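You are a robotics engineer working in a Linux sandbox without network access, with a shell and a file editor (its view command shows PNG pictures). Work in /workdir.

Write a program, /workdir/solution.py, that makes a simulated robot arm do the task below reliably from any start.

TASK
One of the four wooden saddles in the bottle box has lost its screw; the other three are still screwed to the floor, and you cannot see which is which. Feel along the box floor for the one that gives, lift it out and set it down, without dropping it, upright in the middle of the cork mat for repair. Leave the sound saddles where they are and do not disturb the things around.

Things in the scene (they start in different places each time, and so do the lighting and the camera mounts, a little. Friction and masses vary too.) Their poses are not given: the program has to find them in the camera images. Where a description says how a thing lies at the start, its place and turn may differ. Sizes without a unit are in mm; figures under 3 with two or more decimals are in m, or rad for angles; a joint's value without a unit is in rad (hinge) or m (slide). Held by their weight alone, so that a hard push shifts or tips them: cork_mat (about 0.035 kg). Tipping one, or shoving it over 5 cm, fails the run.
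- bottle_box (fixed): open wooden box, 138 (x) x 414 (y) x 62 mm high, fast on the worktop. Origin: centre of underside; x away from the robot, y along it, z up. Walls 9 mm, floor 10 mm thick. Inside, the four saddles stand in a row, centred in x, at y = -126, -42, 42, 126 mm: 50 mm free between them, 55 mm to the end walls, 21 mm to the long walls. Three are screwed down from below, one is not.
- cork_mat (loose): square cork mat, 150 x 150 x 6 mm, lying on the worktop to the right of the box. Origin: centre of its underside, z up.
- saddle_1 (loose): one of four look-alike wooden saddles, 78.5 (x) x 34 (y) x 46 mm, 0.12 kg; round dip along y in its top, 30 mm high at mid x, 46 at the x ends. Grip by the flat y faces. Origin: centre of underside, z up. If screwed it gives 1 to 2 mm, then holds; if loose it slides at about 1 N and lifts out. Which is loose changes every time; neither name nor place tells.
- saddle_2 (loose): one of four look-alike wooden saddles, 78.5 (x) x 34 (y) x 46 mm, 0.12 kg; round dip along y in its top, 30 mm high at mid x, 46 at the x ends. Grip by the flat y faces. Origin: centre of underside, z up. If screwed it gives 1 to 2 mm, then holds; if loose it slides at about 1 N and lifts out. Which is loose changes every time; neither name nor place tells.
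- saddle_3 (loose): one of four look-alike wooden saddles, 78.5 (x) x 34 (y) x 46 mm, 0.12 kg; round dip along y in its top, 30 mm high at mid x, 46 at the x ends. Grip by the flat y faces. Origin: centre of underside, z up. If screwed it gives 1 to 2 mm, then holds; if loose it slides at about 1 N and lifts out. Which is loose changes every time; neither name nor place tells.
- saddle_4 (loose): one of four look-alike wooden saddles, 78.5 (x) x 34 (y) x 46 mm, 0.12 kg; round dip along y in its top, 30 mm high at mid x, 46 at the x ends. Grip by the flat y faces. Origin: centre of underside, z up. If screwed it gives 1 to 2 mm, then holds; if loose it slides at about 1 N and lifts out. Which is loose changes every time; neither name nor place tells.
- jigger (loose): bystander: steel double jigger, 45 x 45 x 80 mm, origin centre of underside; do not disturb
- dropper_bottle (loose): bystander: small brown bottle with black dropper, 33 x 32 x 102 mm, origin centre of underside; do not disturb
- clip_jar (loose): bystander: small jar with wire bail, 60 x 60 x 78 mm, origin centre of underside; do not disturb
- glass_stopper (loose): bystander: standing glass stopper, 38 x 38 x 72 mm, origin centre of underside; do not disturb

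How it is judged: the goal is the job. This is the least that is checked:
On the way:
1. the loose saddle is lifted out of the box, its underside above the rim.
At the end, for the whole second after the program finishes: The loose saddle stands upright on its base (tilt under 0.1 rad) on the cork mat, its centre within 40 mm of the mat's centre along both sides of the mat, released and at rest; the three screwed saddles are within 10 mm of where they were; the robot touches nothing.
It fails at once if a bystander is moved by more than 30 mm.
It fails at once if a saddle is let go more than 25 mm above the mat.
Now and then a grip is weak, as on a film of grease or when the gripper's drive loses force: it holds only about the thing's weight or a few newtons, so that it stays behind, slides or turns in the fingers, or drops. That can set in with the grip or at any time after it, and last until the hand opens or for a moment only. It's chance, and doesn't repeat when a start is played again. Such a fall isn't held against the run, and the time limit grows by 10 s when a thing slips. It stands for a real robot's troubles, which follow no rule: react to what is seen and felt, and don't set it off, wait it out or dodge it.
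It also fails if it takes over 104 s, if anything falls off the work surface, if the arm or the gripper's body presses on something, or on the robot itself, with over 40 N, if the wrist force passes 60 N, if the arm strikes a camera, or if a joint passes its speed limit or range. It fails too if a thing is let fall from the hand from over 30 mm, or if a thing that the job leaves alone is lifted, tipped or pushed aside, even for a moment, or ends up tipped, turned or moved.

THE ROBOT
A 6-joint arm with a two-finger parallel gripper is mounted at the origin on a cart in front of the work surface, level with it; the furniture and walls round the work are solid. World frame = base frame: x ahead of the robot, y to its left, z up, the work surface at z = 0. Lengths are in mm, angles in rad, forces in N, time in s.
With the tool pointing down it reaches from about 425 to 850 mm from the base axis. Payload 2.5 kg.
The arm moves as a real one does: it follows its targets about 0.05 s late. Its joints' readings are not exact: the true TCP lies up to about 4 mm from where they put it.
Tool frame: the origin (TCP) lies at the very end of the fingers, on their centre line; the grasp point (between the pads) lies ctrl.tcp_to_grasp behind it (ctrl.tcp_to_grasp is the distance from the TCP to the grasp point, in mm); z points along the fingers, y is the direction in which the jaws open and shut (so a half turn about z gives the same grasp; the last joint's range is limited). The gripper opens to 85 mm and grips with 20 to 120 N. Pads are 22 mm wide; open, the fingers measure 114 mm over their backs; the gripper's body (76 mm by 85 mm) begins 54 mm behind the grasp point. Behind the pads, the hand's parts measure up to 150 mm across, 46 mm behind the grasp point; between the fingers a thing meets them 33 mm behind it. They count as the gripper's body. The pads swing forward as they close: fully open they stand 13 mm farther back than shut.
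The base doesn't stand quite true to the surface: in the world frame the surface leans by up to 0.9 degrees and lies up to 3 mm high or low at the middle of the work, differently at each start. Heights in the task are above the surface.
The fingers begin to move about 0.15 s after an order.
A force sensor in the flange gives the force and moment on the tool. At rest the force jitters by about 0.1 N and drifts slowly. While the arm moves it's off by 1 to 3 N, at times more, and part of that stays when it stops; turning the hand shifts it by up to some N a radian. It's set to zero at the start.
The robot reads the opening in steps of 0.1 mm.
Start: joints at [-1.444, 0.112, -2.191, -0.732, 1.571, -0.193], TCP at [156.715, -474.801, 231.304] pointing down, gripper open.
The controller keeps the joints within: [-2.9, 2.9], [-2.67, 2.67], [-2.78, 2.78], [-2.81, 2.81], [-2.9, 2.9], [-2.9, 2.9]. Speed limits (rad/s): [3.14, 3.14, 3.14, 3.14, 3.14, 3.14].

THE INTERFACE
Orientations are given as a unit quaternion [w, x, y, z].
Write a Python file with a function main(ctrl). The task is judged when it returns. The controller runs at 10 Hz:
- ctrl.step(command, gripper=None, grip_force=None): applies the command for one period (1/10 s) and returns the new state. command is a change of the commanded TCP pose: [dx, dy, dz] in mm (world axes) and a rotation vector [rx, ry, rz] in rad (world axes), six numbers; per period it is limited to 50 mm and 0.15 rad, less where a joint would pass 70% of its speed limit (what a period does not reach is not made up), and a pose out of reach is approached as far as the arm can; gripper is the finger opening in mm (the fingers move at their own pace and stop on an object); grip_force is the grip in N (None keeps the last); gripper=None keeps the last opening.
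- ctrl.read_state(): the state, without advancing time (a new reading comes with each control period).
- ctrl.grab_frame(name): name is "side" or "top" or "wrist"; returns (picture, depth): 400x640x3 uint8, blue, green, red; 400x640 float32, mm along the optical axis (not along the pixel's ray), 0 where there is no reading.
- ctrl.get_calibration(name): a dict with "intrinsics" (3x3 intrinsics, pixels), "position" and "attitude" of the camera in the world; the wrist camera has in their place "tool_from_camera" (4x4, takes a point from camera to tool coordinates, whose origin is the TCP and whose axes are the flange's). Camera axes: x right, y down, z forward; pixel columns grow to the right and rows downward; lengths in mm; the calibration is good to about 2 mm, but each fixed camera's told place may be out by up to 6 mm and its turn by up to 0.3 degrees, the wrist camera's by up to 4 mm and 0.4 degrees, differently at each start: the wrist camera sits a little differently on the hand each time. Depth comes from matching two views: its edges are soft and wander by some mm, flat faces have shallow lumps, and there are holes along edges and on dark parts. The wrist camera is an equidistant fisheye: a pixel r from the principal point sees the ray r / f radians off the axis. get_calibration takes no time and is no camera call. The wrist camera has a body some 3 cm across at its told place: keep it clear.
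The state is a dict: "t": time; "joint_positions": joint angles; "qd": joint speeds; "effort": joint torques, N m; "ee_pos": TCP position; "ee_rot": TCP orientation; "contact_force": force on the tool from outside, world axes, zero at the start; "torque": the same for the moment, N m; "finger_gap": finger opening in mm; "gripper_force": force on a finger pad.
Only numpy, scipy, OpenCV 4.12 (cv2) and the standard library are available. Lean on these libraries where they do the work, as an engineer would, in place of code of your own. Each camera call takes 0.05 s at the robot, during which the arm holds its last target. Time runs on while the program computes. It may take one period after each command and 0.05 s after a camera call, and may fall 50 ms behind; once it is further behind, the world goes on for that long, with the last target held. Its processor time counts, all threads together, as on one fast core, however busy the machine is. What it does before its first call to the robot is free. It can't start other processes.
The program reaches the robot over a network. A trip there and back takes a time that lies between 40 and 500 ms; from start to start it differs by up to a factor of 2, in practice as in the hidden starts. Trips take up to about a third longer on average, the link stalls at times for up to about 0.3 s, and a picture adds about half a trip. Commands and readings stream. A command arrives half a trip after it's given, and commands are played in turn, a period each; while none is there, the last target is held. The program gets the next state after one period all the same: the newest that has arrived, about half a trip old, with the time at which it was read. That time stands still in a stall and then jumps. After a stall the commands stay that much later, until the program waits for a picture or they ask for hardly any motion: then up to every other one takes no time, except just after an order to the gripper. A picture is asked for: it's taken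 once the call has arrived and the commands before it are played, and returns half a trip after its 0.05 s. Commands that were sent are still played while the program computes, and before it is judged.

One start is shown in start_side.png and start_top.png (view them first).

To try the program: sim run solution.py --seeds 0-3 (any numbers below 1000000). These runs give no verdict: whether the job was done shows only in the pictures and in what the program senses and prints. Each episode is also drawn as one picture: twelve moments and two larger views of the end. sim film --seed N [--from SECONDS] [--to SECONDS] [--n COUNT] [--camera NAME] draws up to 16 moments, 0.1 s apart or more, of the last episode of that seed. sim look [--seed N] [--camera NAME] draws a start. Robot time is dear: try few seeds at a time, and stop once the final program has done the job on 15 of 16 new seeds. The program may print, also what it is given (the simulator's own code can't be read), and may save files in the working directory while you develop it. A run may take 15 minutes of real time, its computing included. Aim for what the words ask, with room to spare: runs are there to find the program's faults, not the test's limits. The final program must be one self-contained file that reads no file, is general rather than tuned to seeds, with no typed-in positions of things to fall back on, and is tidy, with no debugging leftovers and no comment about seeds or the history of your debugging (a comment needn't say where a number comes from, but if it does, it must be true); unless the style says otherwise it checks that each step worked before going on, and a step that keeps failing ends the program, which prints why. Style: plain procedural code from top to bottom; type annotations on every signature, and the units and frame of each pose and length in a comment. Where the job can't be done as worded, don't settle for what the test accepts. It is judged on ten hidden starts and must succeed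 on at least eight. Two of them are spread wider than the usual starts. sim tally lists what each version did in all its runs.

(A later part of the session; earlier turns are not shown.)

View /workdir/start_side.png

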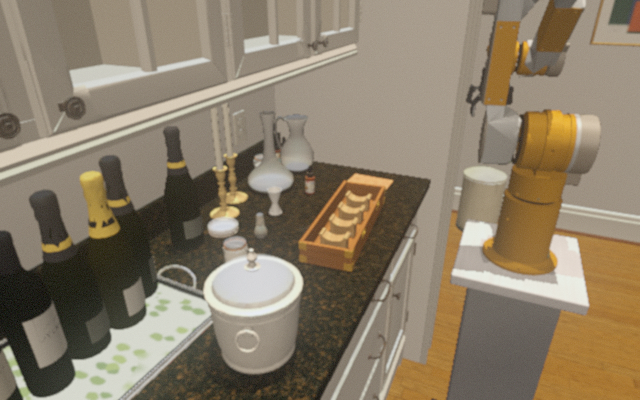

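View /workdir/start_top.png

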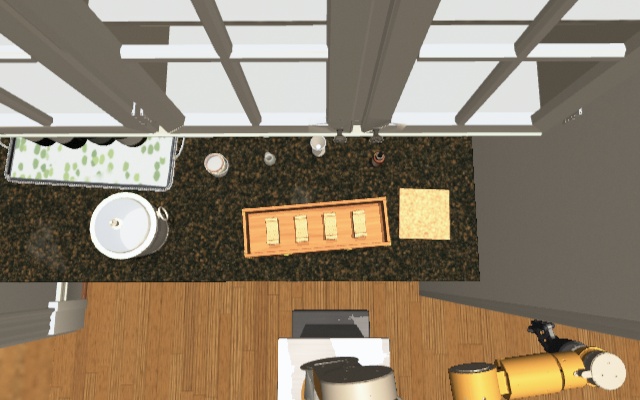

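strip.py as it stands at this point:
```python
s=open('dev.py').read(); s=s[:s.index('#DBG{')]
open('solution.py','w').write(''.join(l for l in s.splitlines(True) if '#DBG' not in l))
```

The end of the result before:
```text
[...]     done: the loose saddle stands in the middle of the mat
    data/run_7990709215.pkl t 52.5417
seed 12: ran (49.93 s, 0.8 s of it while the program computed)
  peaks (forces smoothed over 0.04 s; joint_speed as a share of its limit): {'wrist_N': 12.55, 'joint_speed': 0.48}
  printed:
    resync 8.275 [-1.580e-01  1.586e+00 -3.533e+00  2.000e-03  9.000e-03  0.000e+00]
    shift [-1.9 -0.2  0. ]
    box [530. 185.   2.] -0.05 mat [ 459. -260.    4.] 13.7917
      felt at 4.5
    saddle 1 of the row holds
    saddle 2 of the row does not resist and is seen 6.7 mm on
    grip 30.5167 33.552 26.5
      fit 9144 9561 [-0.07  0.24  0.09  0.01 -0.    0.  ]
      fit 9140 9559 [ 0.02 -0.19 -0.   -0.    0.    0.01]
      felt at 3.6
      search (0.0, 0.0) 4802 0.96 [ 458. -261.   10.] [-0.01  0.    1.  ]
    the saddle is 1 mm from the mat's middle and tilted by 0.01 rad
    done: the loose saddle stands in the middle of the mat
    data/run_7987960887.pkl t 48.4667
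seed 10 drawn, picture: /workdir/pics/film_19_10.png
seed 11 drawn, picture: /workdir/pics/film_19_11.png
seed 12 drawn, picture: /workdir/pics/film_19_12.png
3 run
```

```bash
cd /workdir; sed -i '/^    arm\["target"\] = tool_pose(ctrl.read_state())$/d' dev.py
mk(){ cp dev.py drop.py; echo "DROP += [(lambda T, c, y=y: T[1,3] < y and T[2,3] > 75 and c[1] < -2) for y in $1]" >> drop.py; }
mk "(125, 20)"; sim run drop.py --seeds 12; cp pics/$(ls -t pics | head -1) a.png
mk "(200, 90)"; sim run drop.py --seeds 10
```

```text
seed 12: ran (53.26 s, 1.26 s of it while the program computed)
  peaks (forces smoothed over 0.04 s; joint_speed as a share of its limit): {'wrist_N': 7.12, 'joint_speed': 0.49}
  printed:
    resync 8.2667 [-1.550e-01  1.608e+00 -3.580e+00  2.000e-03  1.000e-02  0.000e+00]
    shift [-2.  -0.2  0. ]
    box [530. 185.   2.] -0.05 mat [ 459. -260.    4.] 13.7667
      felt at 4.4
    saddle 1 of the row holds
    saddle 2 of the row does not resist and is seen 7.0 mm on
    grip 30.8167 33.984 3.0
    the fingers have no firm hold of the saddle
      search (0.0, 0.0) 4910 0.96 [528. 153.  12.] [-0.  0.  1.]
    the saddle is 419 mm from the mat's middle and tilted by 0.01 rad
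      plan 11.0 52.0 -0.05
    grip 38.8917 33.552 26.7
      fit 9177 9562 [0.64 1.31 0.06 0.01 0.   0.  ]
    FORCED DROP [525. 121.  94.]
    FORCED DROP [520.   5.  95.]
    the saddle has slipped out of the fingers
      search (0.0, 0.0) 726 0.76 [728. -91.  20.] [0.04 0.12 0.99]
      search (0.0, 0.7) 726 0.84 [761. -99.  18.] [-0.03  0.16  0.99]
      search (0.0, -0.7) 726 0.76 [ 722. -105.   17.] [0.34 0.13 0.93]
      search (1.57, 0.0) 726 0.78 [712. -98.  34.] [ 0.79  0.61 -0.08]
      search (-1.57, 0.0) 726 0.67 [778. -89.  33.] [ 0.23 -0.97  0.03]
      search (0.8, 0.0) 726 0.79 [712. -98.  35.] [ 0.71  0.7  -0.1 ]
      search (-0.8, 0.0) 726 0.74 [778. -93.  48.] [ 0.61 -0.79 -0.07]
      search (0.0, 1.57) 726 0.79 [ 748. -134.   20.] [-0.91  0.14 -0.39]
      search (0.0, -1.57) 726 0.79 [765. -89.  22.] [ 0.89  0.14 -0.43]
      search (3.14, 0.0) 726 0.84 [748. -93.  38.] [ 0.01  0.99 -0.16]
      fit 617 735 [-0.05 -0.12 -0.    0.    0.    0.  ]
      search (0.0, 0.0) 4577 0.69 [489. 131.  56.] [0.33 0.01 0.94]
      search (0.0, 0.7) 4577 0.98 [527. 122.  47.] [-1.   -0.    0.08]
    the saddle is 389 mm from the mat's middle and tilted by 1.49 rad
    giving up: the saddle has fallen over and this program cannot right it
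    data/run_8048844248.pkl t 51.7917
seed 12 drawn, picture: /workdir/pics/film_20_12.png
1 run
seed 10: ran (51.37 s, 1.02 s of it while the program computed)
  peaks (forces smoothed over 0.04 s; joint_speed as a share of its limit): {'wrist_N': 8.68, 'joint_speed': 0.44}
  printed:
    resync 8.1583 [-6.660e-01  4.718e+00 -6.808e+00  2.000e-03  1.700e-02  0.000e+00]
    shift [1.7 1.8 0. ]
    box [470. 138.  -0.] 0.08 mat [ 468. -287.   -3.] 12.7333
      felt at 4.7
    saddle 1 of the row holds
      felt at 4.2
    saddle 2 of the row holds
      felt at 3.2
    saddle 3 of the row holds
    saddle 4 of the row does not resist and is seen 8.8 mm on
    grip 40.6583 33.552 26.0
      fit 8940 9318 [ 0.08 -0.32 -0.15  0.    0.    0.01]
    FORCED DROP [467. 188.  92.]
    FORCED DROP [476.  84.  92.]
    the saddle has slipped out of the fingers
      search (0.0, 0.0) 3597 0.88 [468. 117.  25.] [0.05 0.03 1.  ]
      search (0.0, 0.7) 3597 0.86 [468. 107.  26.] [-0.09  0.03  1.  ]
      search (0.0, -0.7) 3597 0.87 [467. 129.  27.] [0.21 0.03 0.98]
      search (1.57, 0.0) 3597 0.56 [453. 129.  42.] [0.29 0.96 0.02]
      search (-1.57, 0.0) 3597 0.55 [485. 131.  42.] [ 0.28 -0.96  0.02]
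      search (0.8, 0.0) 3597 0.88 [468. 117.  25.] [0.04 0.03 1.  ]
      search (-0.8, 0.0) 3597 0.87 [471. 118.  25.] [0.06 0.04 1.  ]
      search (0.0, 1.57) 3597 0.36 [466. 103.  59.] [-0.94  0.15 -0.29]
      search (0.0, -1.57) 3597 0.32 [464. 144.  69.] [ 0.69  0.07 -0.72]
      search (3.14, 0.0) 3597 0.54 [468. 125.  58.] [ 0.28  0.01 -0.96]
      fit 3182 3601 [ 0.13 -0.21 -0.04 -0.    0.    0.01]
    the saddle is 404 mm from the mat's middle and tilted by 0.04 rad
    giving up: there is no room for the fingers beside the saddle
    data/run_8088672690.pkl t 49.9583
seed 10 drawn, picture: /workdir/pics/film_21_10.png
1 run
```

```bash
cd /workdir; python3 - <<'E'
import pickle,cv2,numpy as np
a=pickle.load(open('data/run_8048844248.pkl','rb'))[1][-1][0];b=pickle.load(open('data/run_8088672690.pkl','rb'))[1][-1][0]
f=[cv2.imread('pics/film_%s.png'%n)[675:] for n in('20_12','21_10')]
cv2.imwrite('v2.png',np.vstack([np.hstack([a,b])[:,:1200]]+f))
E
sim film --seed 12 --from 43.5 --to 46 --n 16 --camera wrist; sim film --seed 10 --from 45.8 --to 48 --n 16 --camera wrist
```

View /workdir/v2.png

```text
picture: /workdir/pics/part_0_12.png
picture: /workdir/pics/part_1_10.png
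```

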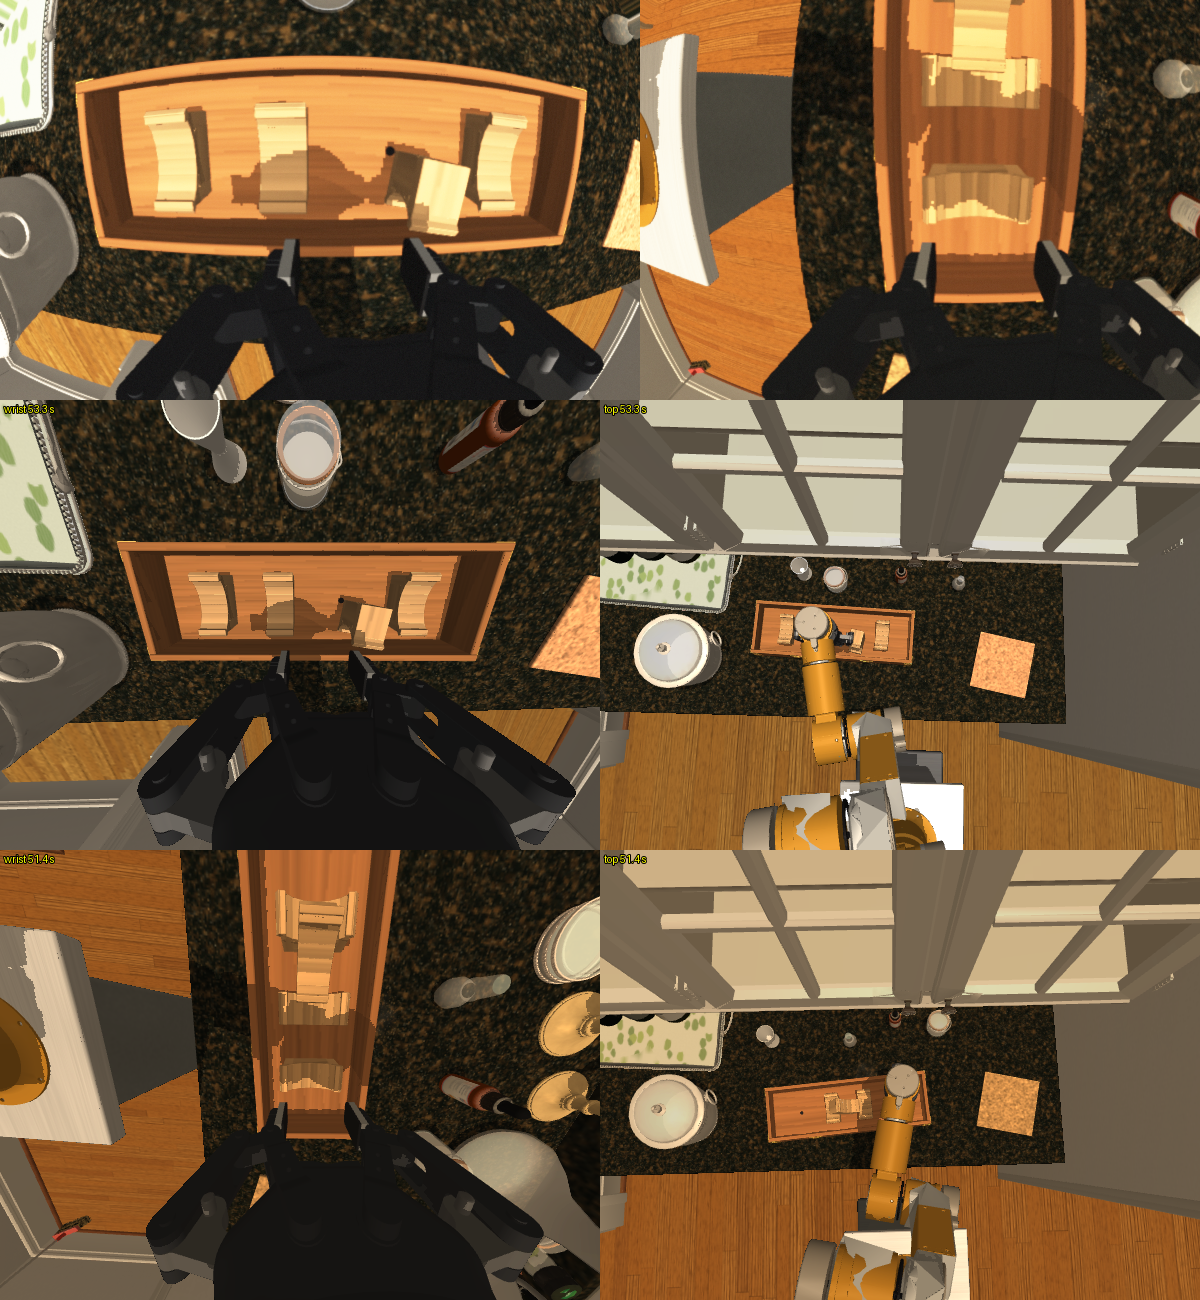

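View /workdir/pics/part_0_12.png

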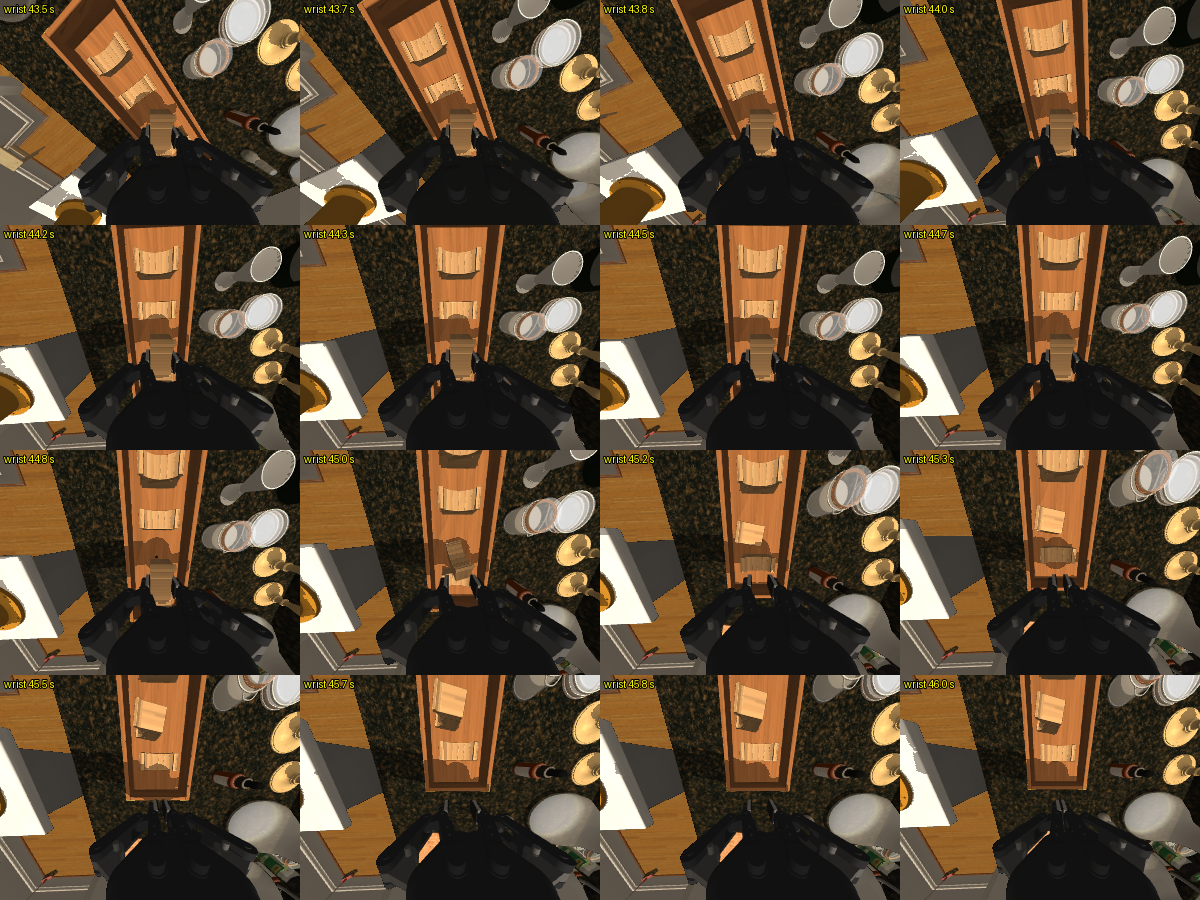

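```bash
cd /workdir; python3 - <<'E'
s=open('dev.py').read()
def rep(a,b):
    global s
    assert s.count(a)==1,a
    s=s.replace(a,b)
def repf(name,nxt,new):
    global s
    a=s.index("def "+name+"("); b=s.index("def "+nxt+"(")
    s=s[:a]+new+"\n\n"+s[b:]
rep("MAX_LEAN = 0.35  # rad, of the hand from the vertical when it sets the saddle down",
"""GRIP_LEANS = (0.45, 0.25, 0.0)  # rad from the vertical that the hand may lean to a pitched saddle
LANDING_LEAN = 0.2  # rad from the vertical that the hand may lean when it sets the saddle down
SETTLES_FROM = 0.95  # rad, a saddle pitched less than this comes to rest on its base""")
rep("by no more than MAX_LEAN","by no more than LANDING_LEAN")
rep("lean - np.clip(lean, -MAX_LEAN, MAX_LEAN)","np.clip(lean, -LANDING_LEAN, LANDING_LEAN) - lean")
rep("if held[0, 0] < 0:","if held[1, 1] > 0:")
rep("len(group) > 600","len(group) > 1500")
rep("best_share, best_pose = 0.75, None","best_share, best_pose = 0.8, None")
rep("best_share > 0.92","best_share > 0.93")
repf("hand_fits","carry_height",'''def hand_fits(grip: Array, gap: float, points: Array, box: Array) -> bool:
    """Whether the hand, open by `gap` mm, gets down to a TCP pose past points (mm); all in world."""
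    x, y, z = into_frame(grip, points).T
    y = np.abs(y)
    fingers = (np.abs(x) < 13.0) & (y > gap / 2 - 2.0) & (y < gap / 2 + 16.0) & (z < 2.0)
    linkage = (np.abs(x) < 22.0) & (y < gap / 2 + 40.0) & (z < -39.0)
    body = (np.abs(x) < 45.0) & (y < 78.0) & (z < -62.0)
    camera = (x > 0.0) & (x < 105.0) & (y < 45.0) & (z < -115.0)
    # The camera sees only the foot of a wall, so the wrist keeps clear of anything tall below it.
    wrist = from_frame(grip, np.array([0.0, 0.0, -WRIST_TOP - APPROACH]))  # mm, world
    tall = into_frame(box, points)[:, 2] > LOOK_HEIGHT
    wall = tall & (np.linalg.norm(points[:, :2] - wrist[:2], axis=1) < 50.0)
    return np.sum(fingers | linkage | body | camera | wall) < 15


def plan_grip(saddle: Array, points: Array, box: Array) -> tuple[Array, float]:
    """TCP pose and opening (mm) for gripping a saddle by its flat faces, clear of points (mm).

    Poses and points are in the world frame.
    """
    up = box[:3, 2]
    pitch = np.arctan2(saddle[:3, 0] @ up, saddle[:3, 2] @ up)  # rad about the saddle's y
    leans = [np.clip(pitch, -most, most) for most in GRIP_LEANS
             if abs(pitch) - most - LANDING_LEAN < SETTLES_FROM]
    if abs(saddle[:3, 1] @ up) > 0.5 or not leans:
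        raise RuntimeError("the saddle lies on its side or its back, and the hand cannot right it")
    points = points[saddle_distance(into_frame(saddle, points)) > 5.0]
    corners = from_frame(saddle, SADDLE_CORNERS)  # mm, world
    depths = (GRIP_DEPTH, 5.0, -1.0, -7.0)  # mm, TCP past the saddle's centre
    for lean, depth, gap, yaw in product(leans, depths, (OPEN_GAP, NARROW_GAP), (0.0, np.pi)):
        centre = turned(saddle @ make_pose(SADDLE_CENTRE), (0.0, pitch - lean, 0.0))
        grip = hand_over(turned(centre, (0.0, 0.0, yaw)), (0.0, 0.0, -depth))
        if (HEADINGS[0] < heading(grip) < HEADINGS[1]
                and into_frame(grip, corners)[:, 2].min() > -FINGER_REACH
                and hand_fits(grip, gap, points, box)):
            print("  plan", round(pitch, 2), round(lean, 2), depth, gap, round(heading(grip), 2)) #DBG
            return grip, gap
    raise RuntimeError("there is no room for the fingers beside the saddle")
''')
rep("OPEN_GAP = 52.0","""FINGER_REACH = 48.0  # mm behind the TCP that a thing may stand between the fingers
WRIST_TOP = 290.0  # mm from the TCP back to the top of the wrist
OPEN_GAP = 52.0""")
rep("plan_grip(saddle, points, up)","plan_grip(saddle, points, box)")
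a=s.index("    sunk = FIRST_LIFT if held"); b=s.index("def carry(")
s=s[:a]+'''    state = arm["ctrl"].read_state()
    sunk = 0.0 if held is None else lowest(saddle, up) - lowest(grip @ held, up)  # mm
    if held is not None and sunk < 4.0 and state["gripper_force"] > GRIP_FORCE / 2:
        return held
    print("the saddle slips as it is lifted")
    if not is_empty(state):
        put_down(arm, shifted(grip, up * sunk), up, FIRST_LIFT if held is None else 2.0)
    return None


'''+s[b:]
rep('''    if not is_empty(arm["ctrl"].read_state()):
        open_fingers(arm, NARROW_GAP)
''','''    state = arm["ctrl"].read_state()
    if not is_empty(state):
        open_fingers(arm, max(NARROW_GAP, state["finger_gap"] + 6.0))
''')
repf("look_for_saddle","do_job",'''def look_for_saddle(arm: Arm, box: Array, fixed: list[Array], goal: Array) -> tuple[Array, Array]:
    """Pose of the loose saddle and the points (mm) seen around it; all in the world frame."""
    spots = [arm["target"][:3, 3].copy(), box[:3, 3], goal[:3, 3]]  # mm, world
    for _ in range(4):
        spot = spots.pop(0)
        go_look(arm, spot, box)
        points = see(arm)
        near = np.linalg.norm(points[:, :2] - spot[:2], axis=1) < 240.0
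        saddle = search_saddle(off_scenery(points[near], box, fixed))
        if saddle is not None:
            if np.linalg.norm(saddle[:2, 3] - spot[:2]) < 60.0:
                return saddle, points
            spots.insert(0, saddle[:3, 3])  # seen from aside: look again from straight above
        if not spots:
            break
    raise RuntimeError("the loose saddle is not to be seen")
''')
rep('''def go_look(arm: Arm, spot: Array, ground: Array) -> None:
    """Bring the wrist camera over a spot (mm, world), square to a pose (world) on the worktop."""
    x, y, _ = into_frame(ground, spot)
    go(arm, hand_over(ground,''','''def go_look(arm: Arm, spot: Array, box: Array) -> None:
    """Bring the wrist camera over a spot (mm, world), the hand square to the box (pose, world)."""
    x, y, _ = into_frame(box, spot)
    go(arm, hand_over(box,''')
rep('gap = 38.0; ST["n"] = 2','gap = 36.0; ST["n"] = 0')
open('dev.py','w').write(s)
E
python3 - <<'E'
import sys; sys.path.insert(0,'/workdir')
from dev import *
np.set_printoptions(precision=2,suppress=True)
box=make_pose((480,100,0)); goal=make_pose((450,-250,6),(0,0,np.pi/2))
for p in (0,.5,-.5,1.49,-1.49):
  for yaw in (0.3,1.6,-2):
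    sd=turned(make_pose((480,100,40),(0,0,yaw)),(0,p,0))
    g,gap=plan_grip(sd,np.array([[0.,0,0]]),box); held=np.linalg.inv(g)@sd
    if held[1,1]>0: held=turned(held,(0,0,np.pi))
    L=landing_pose(goal,held); print(p,yaw,'grip lean',np.arccos(-g[2,2]).round(2),'land lean',np.arccos(-L[2,2]).round(2),'resid',np.arccos((L@held)[2,2]).round(2),'head',round(heading(L),2),L[:3,3])
E
mk(){ cp dev.py drop.py; echo "DROP += [(lambda T, c, y=y: T[1,3] < y and T[2,3] > 75 and c[1] < -2 and T[1,0] > .95 and ST['n'] < 0 and LOG[-1][0]['t'] > t0) for y, t0 in []]" >/dev/null; echo "DROP += [lambda T, c: T[1,3] < $1 and T[2,3] > 75 and c[1] < -2]" >> drop.py; }
mk 200; sim run drop.py --seeds 10; mk 110; sim run drop.py --seeds 12;  mk -10; sim run drop.py --seeds 12
```

```text
  plan 0.0 0.0 11.0 52.0 0.3
0 0.3 grip lean 0.0 land lean 0.0 resid 0.0 head 1.57 [ 450. -250.   13.]
  plan 0.0 0.0 11.0 52.0 1.6
0 1.6 grip lean 0.0 land lean 0.0 resid 0.0 head 1.57 [ 450. -250.   13.]
  plan 0.0 0.0 11.0 52.0 1.14
0 -2 grip lean 0.0 land lean 0.0 resid 0.0 head 1.57 [ 450. -250.   13.]
  plan -0.5 -0.45 11.0 52.0 0.3
0.5 0.3 grip lean 0.45 land lean 0.05 resid 0.0 head 1.57 [ 450.   -249.45   13.01]
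  plan -0.5 -0.45 11.0 52.0 1.6
0.5 1.6 grip lean 0.45 land lean 0.05 resid 0.0 head 1.57 [ 450.   -249.45   13.01]
  plan -0.5 -0.45 11.0 52.0 1.14
0.5 -2 grip lean 0.45 land lean 0.05 resid 0.0 head 1.57 [ 450.   -250.55   13.01]
  plan 0.5 0.45 11.0 52.0 0.3
-0.5 0.3 grip lean 0.45 land lean 0.05 resid 0.0 head 1.57 [ 450.   -250.55   13.01]
  plan 0.5 0.45 11.0 52.0 1.6
-0.5 1.6 grip lean 0.45 land lean 0.05 resid 0.0 head 1.57 [ 450.   -250.55   13.01]
  plan 0.5 0.45 11.0 52.0 1.14
-0.5 -2 grip lean 0.45 land lean 0.05 resid 0.0 head 1.57 [ 450.   -249.45   13.01]
  plan -1.49 -0.45 -1.0 52.0 0.3
1.49 0.3 grip lean 0.45 land lean 0.2 resid 0.84 head 1.57 [ 450.   -236.8    44.68]
  plan -1.49 -0.45 -1.0 52.0 1.6
1.49 1.6 grip lean 0.45 land lean 0.2 resid 0.84 head 1.57 [ 450.   -236.8    44.68]
  plan -1.49 -0.45 -1.0 52.0 1.14
1.49 -2 grip lean 0.45 land lean 0.2 resid 0.84 head 1.57 [ 450.   -263.2    44.68]
  plan 1.49 0.45 -1.0 52.0 0.3
-1.49 0.3 grip lean 0.45 land lean 0.2 resid 0.84 head 1.57 [ 450.   -263.2    44.68]
  plan 1.49 0.45 -1.0 52.0 1.6
-1.49 1.6 grip lean 0.45 land lean 0.2 resid 0.84 head 1.57 [ 450.   -263.2    44.68]
  plan 1.49 0.45 -1.0 52.0 1.14
-1.49 -2 grip lean 0.45 land lean 0.2 resid 0.84 head 1.57 [ 450.   -236.8    44.68]
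seed 10: ran (75.96 s, 1.14 s of it while the program computed)
  peaks (forces smoothed over 0.04 s; joint_speed as a share of its limit): {'wrist_N': 10.53, 'joint_speed': 0.44}
  printed:
    resync 8.1583 [-6.660e-01  4.718e+00 -6.808e+00  2.000e-03  1.700e-02  0.000e+00]
    shift [1.7 1.8 0. ]
    box [470. 138.  -0.] 0.08 mat [ 468. -287.   -3.] 12.7333
      felt at 4.7
    saddle 1 of the row holds
      felt at 4.2
    saddle 2 of the row holds
      felt at 3.2
    saddle 3 of the row holds
    saddle 4 of the row does not resist and is seen 8.8 mm on
    grip 40.6583 33.552 26.0
      fit 8940 9318 [ 0.08 -0.32 -0.15  0.    0.    0.01]
    FORCED DROP [467. 188.  92.]
    the saddle has slipped out of the fingers
      search (0.0, 0.0) 5635 0.96 [468. 157.  39.] [0.58 0.03 0.81]
      search (0.0, 0.0) 5939 0.97 [468. 157.  39.] [0.58 0.03 0.81]
    the saddle is 445 mm from the mat's middle and tilted by 0.62 rad
      plan 0.62 0.45 11.0 52.0 1.61
    grip 57.8917 33.552 31.1
      fit 9175 9641 [ 1.5  -1.94 -0.05  0.01 -0.01 -0.  ]
      fit 9182 9617 [0.   0.08 0.03 0.   0.   0.  ]
      felt at 3.3
      search (0.0, 0.0) 4958 0.97 [ 470. -287.    3.] [0.01 0.01 1.  ]
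    the saddle is 2 mm from the mat's middle and tilted by 0.00 rad
    done: the loose saddle stands in the middle of the mat
    data/run_8234813532.pkl t 74.55
seed 10 drawn, picture: /workdir/pics/film_22_10.png
1 run
seed 12: ran (67.38 s, 1.14 s of it while the program computed)
  peaks (forces smoothed over 0.04 s; joint_speed as a share of its limit): {'wrist_N': 12.76, 'joint_speed': 0.48}
  printed:
    resync 8.2583 [-1.600e-01  1.610e+00 -3.588e+00  2.000e-03  1.000e-02  0.000e+00]
    shift [-2.  -0.2  0. ]
    box [530. 185.   2.] -0.05 mat [ 459. -260.    4.] 13.7417
      felt at 4.4
    saddle 1 of the row holds
    saddle 2 of the row does not resist and is seen 6.9 mm on
    grip 30.5917 33.552 26.7
      fit 9175 9582 [-0.01  0.25  0.15 -0.   -0.    0.  ]
    FORCED DROP [524. 103.  94.]
    the saddle has slipped out of the fingers
      search (0.0, 0.0) 6448 0.96 [517.  51.  47.] [0.02 0.13 0.99]
      search (0.0, 0.0) 6951 0.97 [517.  51.  46.] [0.01 0.12 0.99]
    the saddle is 317 mm from the mat's middle and tilted by 0.14 rad
      plan 0.02 0.02 -7.0 52.0 1.46
    grip 48.825 32.832 24.9
      fit 8085 8405 [ 0.18 -1.65  0.28  0.01 -0.01 -0.01]
      fit 8028 8389 [-0.02 -0.33 -0.03  0.   -0.    0.01]
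      felt at 3.9
      search (0.0, 0.0) 4920 0.97 [ 461. -261.   10.] [-0.   -0.01  1.  ]
    the saddle is 1 mm from the mat's middle and tilted by 0.00 rad
    done: the loose saddle stands in the middle of the mat
    data/run_8287728691.pkl t 65.9083
seed 12 drawn, picture: /workdir/pics/film_23_12.png
1 run
seed 12: ran (51.88 s, 0.95 s of it while the program computed)
  peaks (forces smoothed over 0.04 s; joint_speed as a share of its limit): {'wrist_N': 6.84, 'joint_speed': 0.48}
  printed:
    resync 8.2667 [-1.550e-01  1.608e+00 -3.580e+00  2.000e-03  1.000e-02  0.000e+00]
    shift [-2.  -0.2  0. ]
    box [530. 185.   2.] -0.05 mat [ 459. -260.    4.] 13.7583
      felt at 4.3
    saddle 1 of the row holds
    saddle 2 of the row does not resist and is seen 7.3 mm on
    grip 30.8083 33.984 4.4
    the fingers have no firm hold of the saddle
      search (0.0, 0.0) 4933 0.96 [528. 151.  12.] [0. 0. 1.]
    the saddle is 417 mm from the mat's middle and tilted by 0.00 rad
      plan 0.0 0.0 11.0 52.0 -0.05
    grip 38.9 33.552 26.3
      fit 9176 9581 [ 0.26 -1.7   0.05 -0.   -0.01 -0.  ]
    FORCED DROP [522. -13.  95.]
    the saddle has slipped out of the fingers
      search (0.0, 0.0) 4134 0.53 [ 558. -100.    7.] [-0.19 -0.04  0.98]
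      search (0.0, 0.7) 4134 0.51 [528. -90.   7.] [ 0.17 -0.07  0.98]
      search (0.0, -0.7) 4134 0.52 [ 558. -100.    7.] [-0.18 -0.05  0.98]
      search (1.57, 0.0) 4134 0.91 [ 536. -110.   21.] [-0.01  1.   -0.  ]
      search (-1.57, 0.0) 4134 0.98 [550. -79.  21.] [-0.01 -1.    0.  ]
    the saddle is 203 mm from the mat's middle and tilted by 1.57 rad
    giving up: the saddle lies on its side or its back, and the hand cannot right it
    data/run_8325379779.pkl t 50.4
seed 12 drawn, picture: /workdir/pics/film_24_12.png
1 run
```

```bash
cd /workdir; python3 - <<'E'
s=open('dev.py').read()
def rep(a,b):
    global s
    assert s.count(a)==1,a
    s=s.replace(a,b)
rep('''    gaps = [step(arm, gap=0.0)["finger_gap"]]
    for _ in range(25):
        state = step(arm)
        gaps.append(state["finger_gap"])
''','''    state = step(arm, gap=0.0)
    gaps = [state["finger_gap"]]  # mm
    for _ in range(25):
        read_at, state = state["t"], step(arm)
        if state["t"] > read_at:  # a stalled link repeats its last reading
            gaps.append(state["finger_gap"])
''')
rep('''    go(arm, hand_over(box, (x - LOOK_BACK, y, LOOK_HEIGHT)), FAST)
''','''    view = hand_over(box, (x - LOOK_BACK, y, LOOK_HEIGHT))  # TCP pose, world
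    view[:2, 3] *= max(1.0, LOOK_RADIUS / np.linalg.norm(view[:2, 3]))
    go(arm, view, FAST)
''')
rep("APPROACH = 62.0","LOOK_RADIUS = 405.0  # mm, least distance of the TCP from the base axis for a picture\nAPPROACH = 62.0")
rep('''"""Height (mm along the unit vector `up`, world) of the lowest corner of a saddle (pose, world)."""''','''"""Height (mm along the unit vector `up`) of a saddle's lowest corner; world frame."""''')
rep('''"""Bring the open fingers down to a TCP pose (world); False, and back up, if they are stopped."""''','''"""Bring the open fingers down to a TCP pose (world); if stopped, back up and return False."""''')
rep('''"""Height (mm, box frame) at which a saddle clears points (mm, world) on a route (xy, box frame)."""''','''"""Height (mm, box frame) at which a carried saddle clears the points (mm, world) on its way.

    `box` is a pose (world); `route` lists the corners of the way (xy in mm, box frame).
    """''')
rep('''"""TCP pose (world) at which the held saddle (pose, tool frame) touches down on its goal (world).''','''"""TCP pose (world) at which the held saddle (pose, tool frame) lands on a goal (pose, world).''')
rep('''"""Lower the held saddle until it is felt to land, feeling from `doubt` mm above a TCP pose (world)."""''','''"""Lower the held saddle until it is felt to land.

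    The feeling starts `doubt` mm above the expected TCP pose (world), along `up` (world).
    """''')
rep('''"""Let go of the saddle, if it is held, and rise to the height for a picture; box pose in world."""''','''"""Let go of the saddle if it is held, and rise clear of the box (pose, world)."""''')
rep('''"""Creep from rest up to `distance` mm along a unit direction (world); True if `limit` N resist.''','''"""Creep up to `distance` mm along a unit direction (world); True if `limit` N resist.''')
rep("(should it slip, it then lands\nwith its flat faces free)","(should it slip, it then tends\nto land with its flat faces free)")
rep('''it then tends
to land with its flat faces free) and carried to the mat. After every try it is looked for afresh.''','''it then tends
to land with its flat faces free) and carried to the mat. After each try it is looked for afresh.''')
open('dev.py','w').write(s)
E
python3 strip.py; awk 'length>100{print FILENAME": "FNR}' solution.py; python3 -m pyflakes solution.py; wc -l solution.py; sed -n 1,260p solution.py; sim run solution.py --seeds 100-103
```

```text
solution.py: 570
796 solution.py
"""Find the loose saddle in the bottle box by touch and stand it in the middle of the cork mat.

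The top camera finds box and mat roughly and the wrist camera measures them closely. The open
fingers straddle each saddle in turn and nudge it along the box floor with the inside of one pad.
The one that gives is gripped, lifted, turned lengthwise to the row (should it slip, it then tends
to land with its flat faces free) and carried to the mat. After each try it is looked for afresh.

Lengths are in mm, angles in rad, forces in N and times in s. A pose is a 4x4 matrix that takes
points from the thing's own frame to the frame named in its comment. `arm` is a dict: "ctrl" (the
controller), "target" (the commanded TCP pose, world) and "camera_shift" (the correction to the
wrist camera's told place, mm, tool frame).
"""
from itertools import product
from typing import Any, Callable, Optional

import cv2
import numpy as np
from scipy import ndimage
from scipy.optimize import least_squares
from scipy.spatial.transform import Rotation

Array = np.ndarray
Arm = dict[str, Any]
State = dict[str, Any]

# Things: mm, each in its own frame (origin at the centre of the underside, z up).
BOX_SIZE = np.array([138.0, 414.0, 62.0])
BOX_WALL = 9.0
BOX_FLOOR = 10.0
SADDLE_ROW = (-126.0, -42.0, 42.0, 126.0)  # y of the saddles, box frame
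SADDLE_SIZE = np.array([78.5, 34.0, 46.0])
SADDLE_WAIST = 30.0  # height at mid x
DIP_RADIUS = 44.0
DIP_HALF_WIDTH = 29.5
FOOT_LENGTH = 69.0  # the horns overhang the foot
HORN_THICKNESS = 8.0
SADDLE_CENTRE = np.array([0.0, 0.0, 18.0])
SADDLE_CORNERS = np.array([(x * length / 2, y * SADDLE_SIZE[1] / 2, z)
                           for length, z in ((FOOT_LENGTH, 0.0), (SADDLE_SIZE[0], SADDLE_SIZE[2]))
                           for x, y in product((-1, 1), repeat=2)])
MAT_SIZE = np.array([150.0, 150.0, 6.0])

# Hand.
PAD_WIDTH = 22.0  # mm
FINGER_REACH = 48.0  # mm behind the TCP that a thing may stand between the fingers
WRIST_TOP = 290.0  # mm from the TCP back to the top of the wrist
OPEN_GAP = 52.0  # mm, finger opening round a saddle
NARROW_GAP = 42.0  # mm, the same where there is little room
GRIP_FORCE = 25.0  # N
GRIP_DEPTH = 11.0  # mm, TCP past the saddle's centre
HEADINGS = (-1.35, 1.85)  # rad, world yaw of the tool's x that keeps the last joint in range
GRIP_LEANS = (0.45, 0.25, 0.0)  # rad from the vertical that the hand may lean to a pitched saddle
LANDING_LEAN = 0.2  # rad from the vertical that the hand may lean when it sets the saddle down
SETTLES_FROM = 0.95  # rad, a saddle pitched less than this comes to rest on its base

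# Motion.
PERIOD = 0.1  # s
FAST, CARRY, SLOW = 260.0, 170.0, 70.0  # mm/s, mean speeds
TURN_RATE = 0.9  # rad/s, mean
FOLD_RADIUS = 305.0  # mm, TCP from the base axis while the folded arm swings
FOLD_HEIGHT = 320.0  # mm, world z of the TCP while the folded arm swings
LOOK_HEIGHT = 115.0  # mm, TCP above the worktop for a picture; the wrist stays under the cabinet
LOOK_BACK = 35.0  # mm, TCP behind the spot looked at, along the tool's x
LOOK_RADIUS = 405.0  # mm, least distance of the TCP from the base axis for a picture
APPROACH = 62.0  # mm, straight way of the fingers down to a saddle
FIRST_LIFT = 15.0  # mm, rise after which the grip is checked
CARRY_MARGIN = 22.0  # mm, carried saddle's underside above the highest thing it passes

# Touch.
HOLD_FORCE = 6.0  # N, a saddle that takes this much is screwed down
TOUCH_FORCE = 3.0  # N, the carried saddle has landed
BUMP_FORCE = 12.0  # N, the hand has met something it should not have
PUSH_TRAVEL = 8.0  # mm that a saddle is pushed
GIVES_BEYOND = 4.0  # mm, a saddle that moves farther is loose
LEASH = 2.0  # mm that the target may run ahead of the last reading while feeling
TRIES = 5  # to get the loose saddle onto the mat

# Plan views.
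PLAN_CELL = 3.0  # mm per pixel of a plan view
PLAN_LOW = np.array([200.0, -700.0])  # mm, world xy: corners of the area that is searched
PLAN_HIGH = np.array([900.0, 700.0])


# ---------------------------------------------------------------- geometry

def make_pose(position: Any, rotvec: Any = (0.0, 0.0, 0.0)) -> Array:
    """Pose from a position (mm) and a rotation vector (rad), both in the parent frame."""
    pose = np.eye(4)
    pose[:3, :3] = Rotation.from_rotvec(rotvec).as_matrix()
    pose[:3, 3] = position
    return pose


def quat_pose(position: Array, quat: Array) -> Array:
    """Pose from a position (mm) and a quaternion [w, x, y, z], both in the parent frame."""
    return make_pose(position, Rotation.from_quat(np.roll(quat, -1)).as_rotvec())


def shifted(pose: Array, shift: Array) -> Array:
    """The pose (world) moved by a shift (mm, world axes)."""
    return make_pose(shift) @ pose


def turned(pose: Array, rotvec: Any) -> Array:
    """The pose (any frame) turned in place by a rotation vector (rad, its own axes)."""
    return pose @ make_pose((0.0, 0.0, 0.0), rotvec)


def pose_change(start: Array, goal: Array) -> Array:
    """Shift (mm) and rotation vector (rad) from one pose to another, in their parent frame."""
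    turn = Rotation.from_matrix(goal[:3, :3] @ start[:3, :3].T).as_rotvec()
    return np.concatenate([goal[:3, 3] - start[:3, 3], turn])


def heading(pose: Array) -> float:
    """Yaw (rad) of a pose's x axis in its parent frame."""
    return float(np.arctan2(pose[1, 0], pose[0, 0]))


def hand_over(thing: Array, offset: Any) -> Array:
    """TCP pose (world) at an offset (mm, the thing's frame), pointing down the thing's z."""
    return thing @ make_pose(offset, (np.pi, 0.0, 0.0))


def from_frame(pose: Array, points: Array) -> Array:
    """Points (mm) given in the pose's own frame, expressed in its parent frame."""
    return points @ pose[:3, :3].T + pose[:3, 3]


def into_frame(pose: Array, points: Array) -> Array:
    """Points (mm) given in the pose's parent frame, expressed in its own frame."""
    return (points - pose[:3, 3]) @ pose[:3, :3]


def lowest(saddle: Array, up: Array) -> float:
    """Height (mm along the unit vector `up`) of a saddle's lowest corner; world frame."""
    return float(np.min(from_frame(saddle, SADDLE_CORNERS) @ up))


def block_distance(points: Array, size: Any, bottom: float = 0.0) -> Array:
    """Signed distance (mm) to a block centred on the z axis with its underside at z = bottom."""
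    half = np.asarray(size) / 2
    beyond = np.abs(points - [0.0, 0.0, bottom + half[2]]) - half
    return np.linalg.norm(np.maximum(beyond, 0.0), axis=1) + np.minimum(beyond.max(axis=1), 0.0)


def box_distance(points: Array) -> Array:
    """Signed distance (mm) from points (box frame) to the empty box."""
    hollow = BOX_SIZE + [-2 * BOX_WALL, -2 * BOX_WALL, 100.0]
    return np.maximum(block_distance(points, BOX_SIZE), -block_distance(points, hollow, BOX_FLOOR))


def saddle_distance(points: Array) -> Array:
    """Signed distance (mm) from points (saddle frame) to the saddle."""
    length, width, height = SADDLE_SIZE
    foot = block_distance(points, (FOOT_LENGTH, width, height))
    horns = block_distance(points, (length, width, HORN_THICKNESS), height - HORN_THICKNESS)
    arc = np.hypot(points[:, 0], np.minimum(points[:, 2] - SADDLE_WAIST - DIP_RADIUS, 0.0))
    dip = np.maximum(arc - DIP_RADIUS, np.abs(points[:, 0]) - DIP_HALF_WIDTH)
    return np.maximum(np.minimum(foot, horns), -dip)


# ---------------------------------------------------------------- vision

def camera_points(depth: Array, intrinsics: Array, fisheye: bool) -> Array:
    """Nx3 points (mm, camera frame) of a depth picture, without the smear along depth edges."""
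    rows, cols = np.indices(depth.shape, dtype=np.float32)
    x = (cols - np.float32(intrinsics[0, 2])) / np.float32(intrinsics[0, 0])
    y = (rows - np.float32(intrinsics[1, 2])) / np.float32(intrinsics[1, 1])
    if fisheye:
        angle = np.maximum(np.hypot(x, y), 1e-6)
        stretch = np.tan(angle) / angle
        x, y = x * stretch, y * stretch
    kernel = np.ones((3, 3), np.uint8)
    nearest = cv2.erode(np.where(depth > 0, depth, np.float32(1e6)), kernel)
    good = (depth > 0) & (cv2.dilate(depth, kernel) - nearest < 0.04 * depth)
    return np.stack([x * depth, y * depth, depth], axis=-1)[good].astype(float)


def thin(points: Array, count: int) -> Array:
    """At most about `count` of the points, evenly picked."""
    return points[::max(1, len(points) // count)]


def find_worktop(points: Array) -> Array:
    """Pose (world) whose xy plane is the worktop, from points (mm, world)."""
    near = thin(points[(np.abs(points[:, 2]) < 25.0) & (points[:, 0] > PLAN_LOW[0])], 4000)
    if len(near) < 500:
        raise RuntimeError("the worktop is not in view")
    design = np.column_stack([near[:, :2], np.ones(len(near))])
    plane = np.array([0.0, 0.0, np.median(near[:, 2])])
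    for band in (10.0, 6.0, 4.0, 3.0, 3.0, 2.5, 2.5):  # mm off the plane; raised things drop out
        level = np.abs(near[:, 2] - design @ plane) < band
        plane = np.linalg.lstsq(design[level], near[level, 2], rcond=None)[0]
    return make_pose((0.0, 0.0, plane[2]), (plane[1], -plane[0], 0.0))


def plan_view(points: Array, values: Array) -> Array:
    """Mean of the points' values per cell seen from above; rows run along x, columns along y."""
    shape = np.ceil((PLAN_HIGH - PLAN_LOW) / PLAN_CELL).astype(int)
    cells = np.floor((points[:, :2] - PLAN_LOW) / PLAN_CELL).astype(int)
    inside = np.all((cells >= 0) & (cells < shape), axis=1)
    index = np.ravel_multi_index(cells[inside].T, shape)
    total, count = (
        cv2.GaussianBlur(np.bincount(index, w, shape.prod()).reshape(shape), (0, 0), 0.8)
        for w in (values[inside], np.ones(len(index))))
    return (total / np.maximum(count, 1e-3)).astype(np.float32)


def match_plan(plan: Array, relief: Callable[[Array, Array], Array], size: Array, yaws: Array,
               name: str) -> Array:
    """Pose (worktop frame) at which a thing's relief (value at x, y in mm, own frame) fits best."""
    best_score, best_pose = 0.0, np.eye(4)
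    for yaw in yaws:
        cos, sin = np.cos(yaw), np.sin(yaw)
        extent = np.abs([[cos, sin], [sin, cos]]) @ size[:2] / 2 + 15.0
        half = np.ceil(extent / PLAN_CELL).astype(int)
        x, y = np.mgrid[-half[0]:half[0] + 1, -half[1]:half[1] + 1] * PLAN_CELL
        template = relief(cos * x + sin * y, cos * y - sin * x).astype(np.float32)
        template = cv2.GaussianBlur(template, (0, 0), 1.0)
        template -= template.mean()
        scores = cv2.matchTemplate(plan, template, cv2.TM_CCORR) / np.sum(template ** 2)
        _, score, _, (col, row) = cv2.minMaxLoc(scores)
        if score > best_score:
            centre = PLAN_LOW + (half + (row, col) + 0.5) * PLAN_CELL
            best_score, best_pose = score, make_pose((*centre, 0.0), (0.0, 0.0, yaw))
    if best_score < 0.5:
        raise RuntimeError(f"the {name} was not found (match {best_score:.2f})")
    return best_pose


def box_relief(x: Array, y: Array) -> Array:
    """1 on the rim and the saddles of the box, 0 elsewhere (x, y in mm, box frame)."""
    edge = np.maximum(np.abs(x) - BOX_SIZE[0] / 2, np.abs(y) - BOX_SIZE[1] / 2)
    across = np.abs(y[..., None] - SADDLE_ROW).min(axis=-1)
    saddles = (np.abs(x) < SADDLE_SIZE[0] / 2) & (across < SADDLE_SIZE[1] / 2)
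    return ((edge < 0) & (edge > -BOX_WALL)) | saddles


def mat_relief(x: Array, y: Array) -> Array:
    """1 on the mat, 0 elsewhere (x, y in mm, mat frame)."""
    return np.maximum(np.abs(x), np.abs(y)) < MAT_SIZE[0] / 2


def find_box(points: Array) -> Array:
    """Pose (world) of the box, good to a few mm, from points (mm, world)."""
    worktop = find_worktop(points)
    local = into_frame(worktop, points)
    local = local[(local[:, 2] > -10.0) & (local[:, 2] < BOX_SIZE[2] + 15.0)]
    plan = plan_view(local, local[:, 2] > BOX_FLOOR + SADDLE_WAIST / 2)
    return worktop @ match_plan(plan, box_relief, BOX_SIZE, np.arange(-0.8, 0.8, 0.03), "box")


def find_mat(points: Array) -> Array:
    """Pose (world) of the mat, from points (mm, world)."""
    worktop = find_worktop(points)
    local = into_frame(worktop, points)
    local = local[(local[:, 2] > -10.0) & (local[:, 2] < 100.0)]
    height = plan_view(local, local[:, 2])
    plan = ((height > MAT_SIZE[2] / 2) & (height < 2 * MAT_SIZE[2])).astype(np.float32)
seed 100: ran (63.11 s, 0.8 s of it while the program computed)
  peaks (forces smoothed over 0.04 s; joint_speed as a share of its limit): {'wrist_N': 14.7, 'joint_speed': 0.51}
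  printed:
    saddle 1 of the row holds
    saddle 2 of the row holds
    saddle 3 of the row holds
    saddle 4 of the row does not resist and is seen 6.7 mm on
    the saddle is 2 mm from the mat's middle and tilted by 0.00 rad
    done: the loose saddle stands in the middle of the mat
seed 101: stopped at 104.01 s: out of time (104.01 s, 1.55 s of it while the program computed)
  peaks (forces smoothed over 0.04 s; joint_speed as a share of its limit): {'wrist_N': 13.64, 'joint_speed': 0.48}
  printed:
    saddle 1 of the row does not resist and is seen 7.5 mm on
    the saddle is 0 mm from the mat's middle and tilted by 0.11 rad
    the saddle is 1 mm from the mat's middle and tilted by 0.10 rad
    the saddle is 1 mm from the mat's middle and tilted by 0.10 rad
    the saddle is 1 mm from the mat's middle and tilted by 0.10 rad
seed 102: ran (56.91 s, 0.84 s of it while the program computed)
  peaks (forces smoothed over 0.04 s; joint_speed as a share of its limit): {'wrist_N': 12.62, 'joint_speed': 0.45}
  printed:
    saddle 1 of the row holds
    saddle 2 of the row does not resist and is seen 9.3 mm on
    the saddle is 2 mm from the mat's middle and tilted by 0.00 rad
    done: the loose saddle stands in the middle of the mat
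seed 103: ran (60.23 s, 0.82 s of it while the program computed)
  peaks (forces smoothed over 0.04 s; joint_speed as a share of its limit): {'wrist_N': 11.64, 'joint_speed': 0.46}
  printed:
    saddle 1 of the row holds
    saddle 2 of the row holds
    saddle 3 of the row does not resist and is seen 8.9 mm on
    the saddle is 2 mm from the mat's middle and tilted by 0.00 rad
    done: the loose saddle stands in the middle of the mat
seed 100 drawn, picture: /workdir/pics/film_28_100.png
seed 101 drawn, picture: /workdir/pics/film_28_101.png
seed 102 drawn, picture: /workdir/pics/film_28_102.png
seed 103 drawn, picture: /workdir/pics/film_28_103.png
4 run
```

View /workdir/pics/film_28_101.png

```bash
cd /workdir; sed 's/^TRIES = 5/TRIES = 1/' dev.py > dbg.py; sim run dbg.py --seeds 101
```

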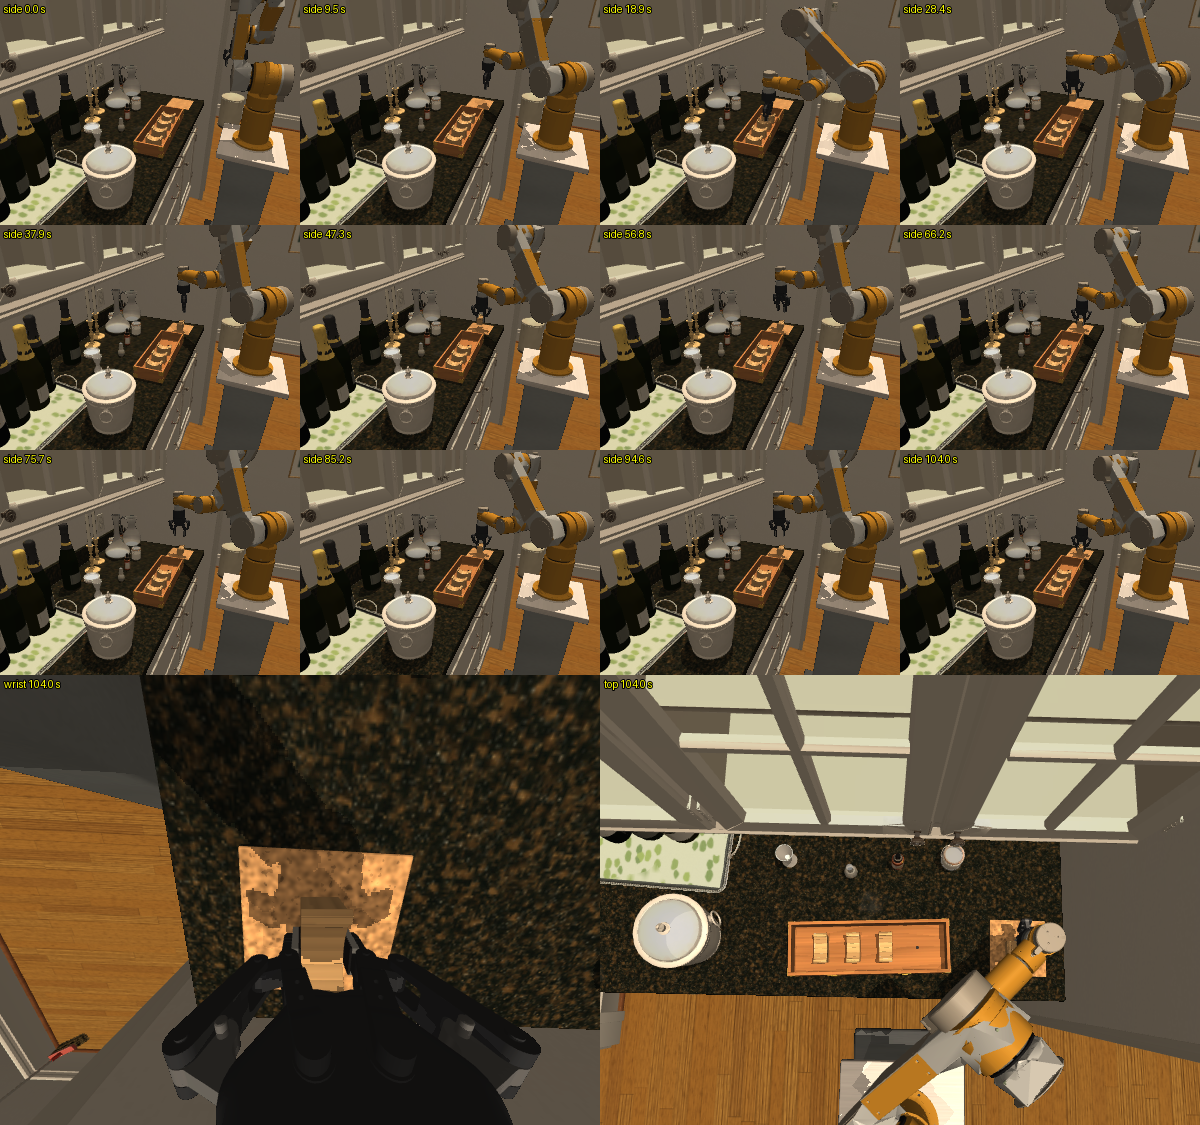

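```text
seed 101: ran (34.11 s, 0.8 s of it while the program computed)
  peaks (forces smoothed over 0.04 s; joint_speed as a share of its limit): {'wrist_N': 15.07, 'joint_speed': 0.48}
  printed:
    resync 8.0833 [-7.370e-01  4.801e+00 -6.857e+00  2.000e-03  1.700e-02 -0.000e+00]
    shift [ 1. -1.  0.]
    box [434.  90.   1.] 0.04 mat [ 444. -302.   -2.] 12.9583
    saddle 1 of the row does not resist and is seen 7.0 mm on
    grip 21.5833 33.552 26.6
      fit 8947 9296 [-0.09  0.24  4.48  0.01 -0.    0.  ]
    the saddle slips as it is lifted
      felt at 2.0
      search (0.0, 0.0) 4507 0.96 [441. -26.   6.] [ 0.01 -0.01  1.  ]
    the saddle is 276 mm from the mat's middle and tilted by 0.10 rad
      plan 0.1 0.1 11.0 52.0 0.05
    giving up: the saddle is not on the mat after 1 tries
    data/run_8482311225.pkl t 32.5333
seed 101 drawn, picture: /workdir/pics/film_29_101.png
1 run
```

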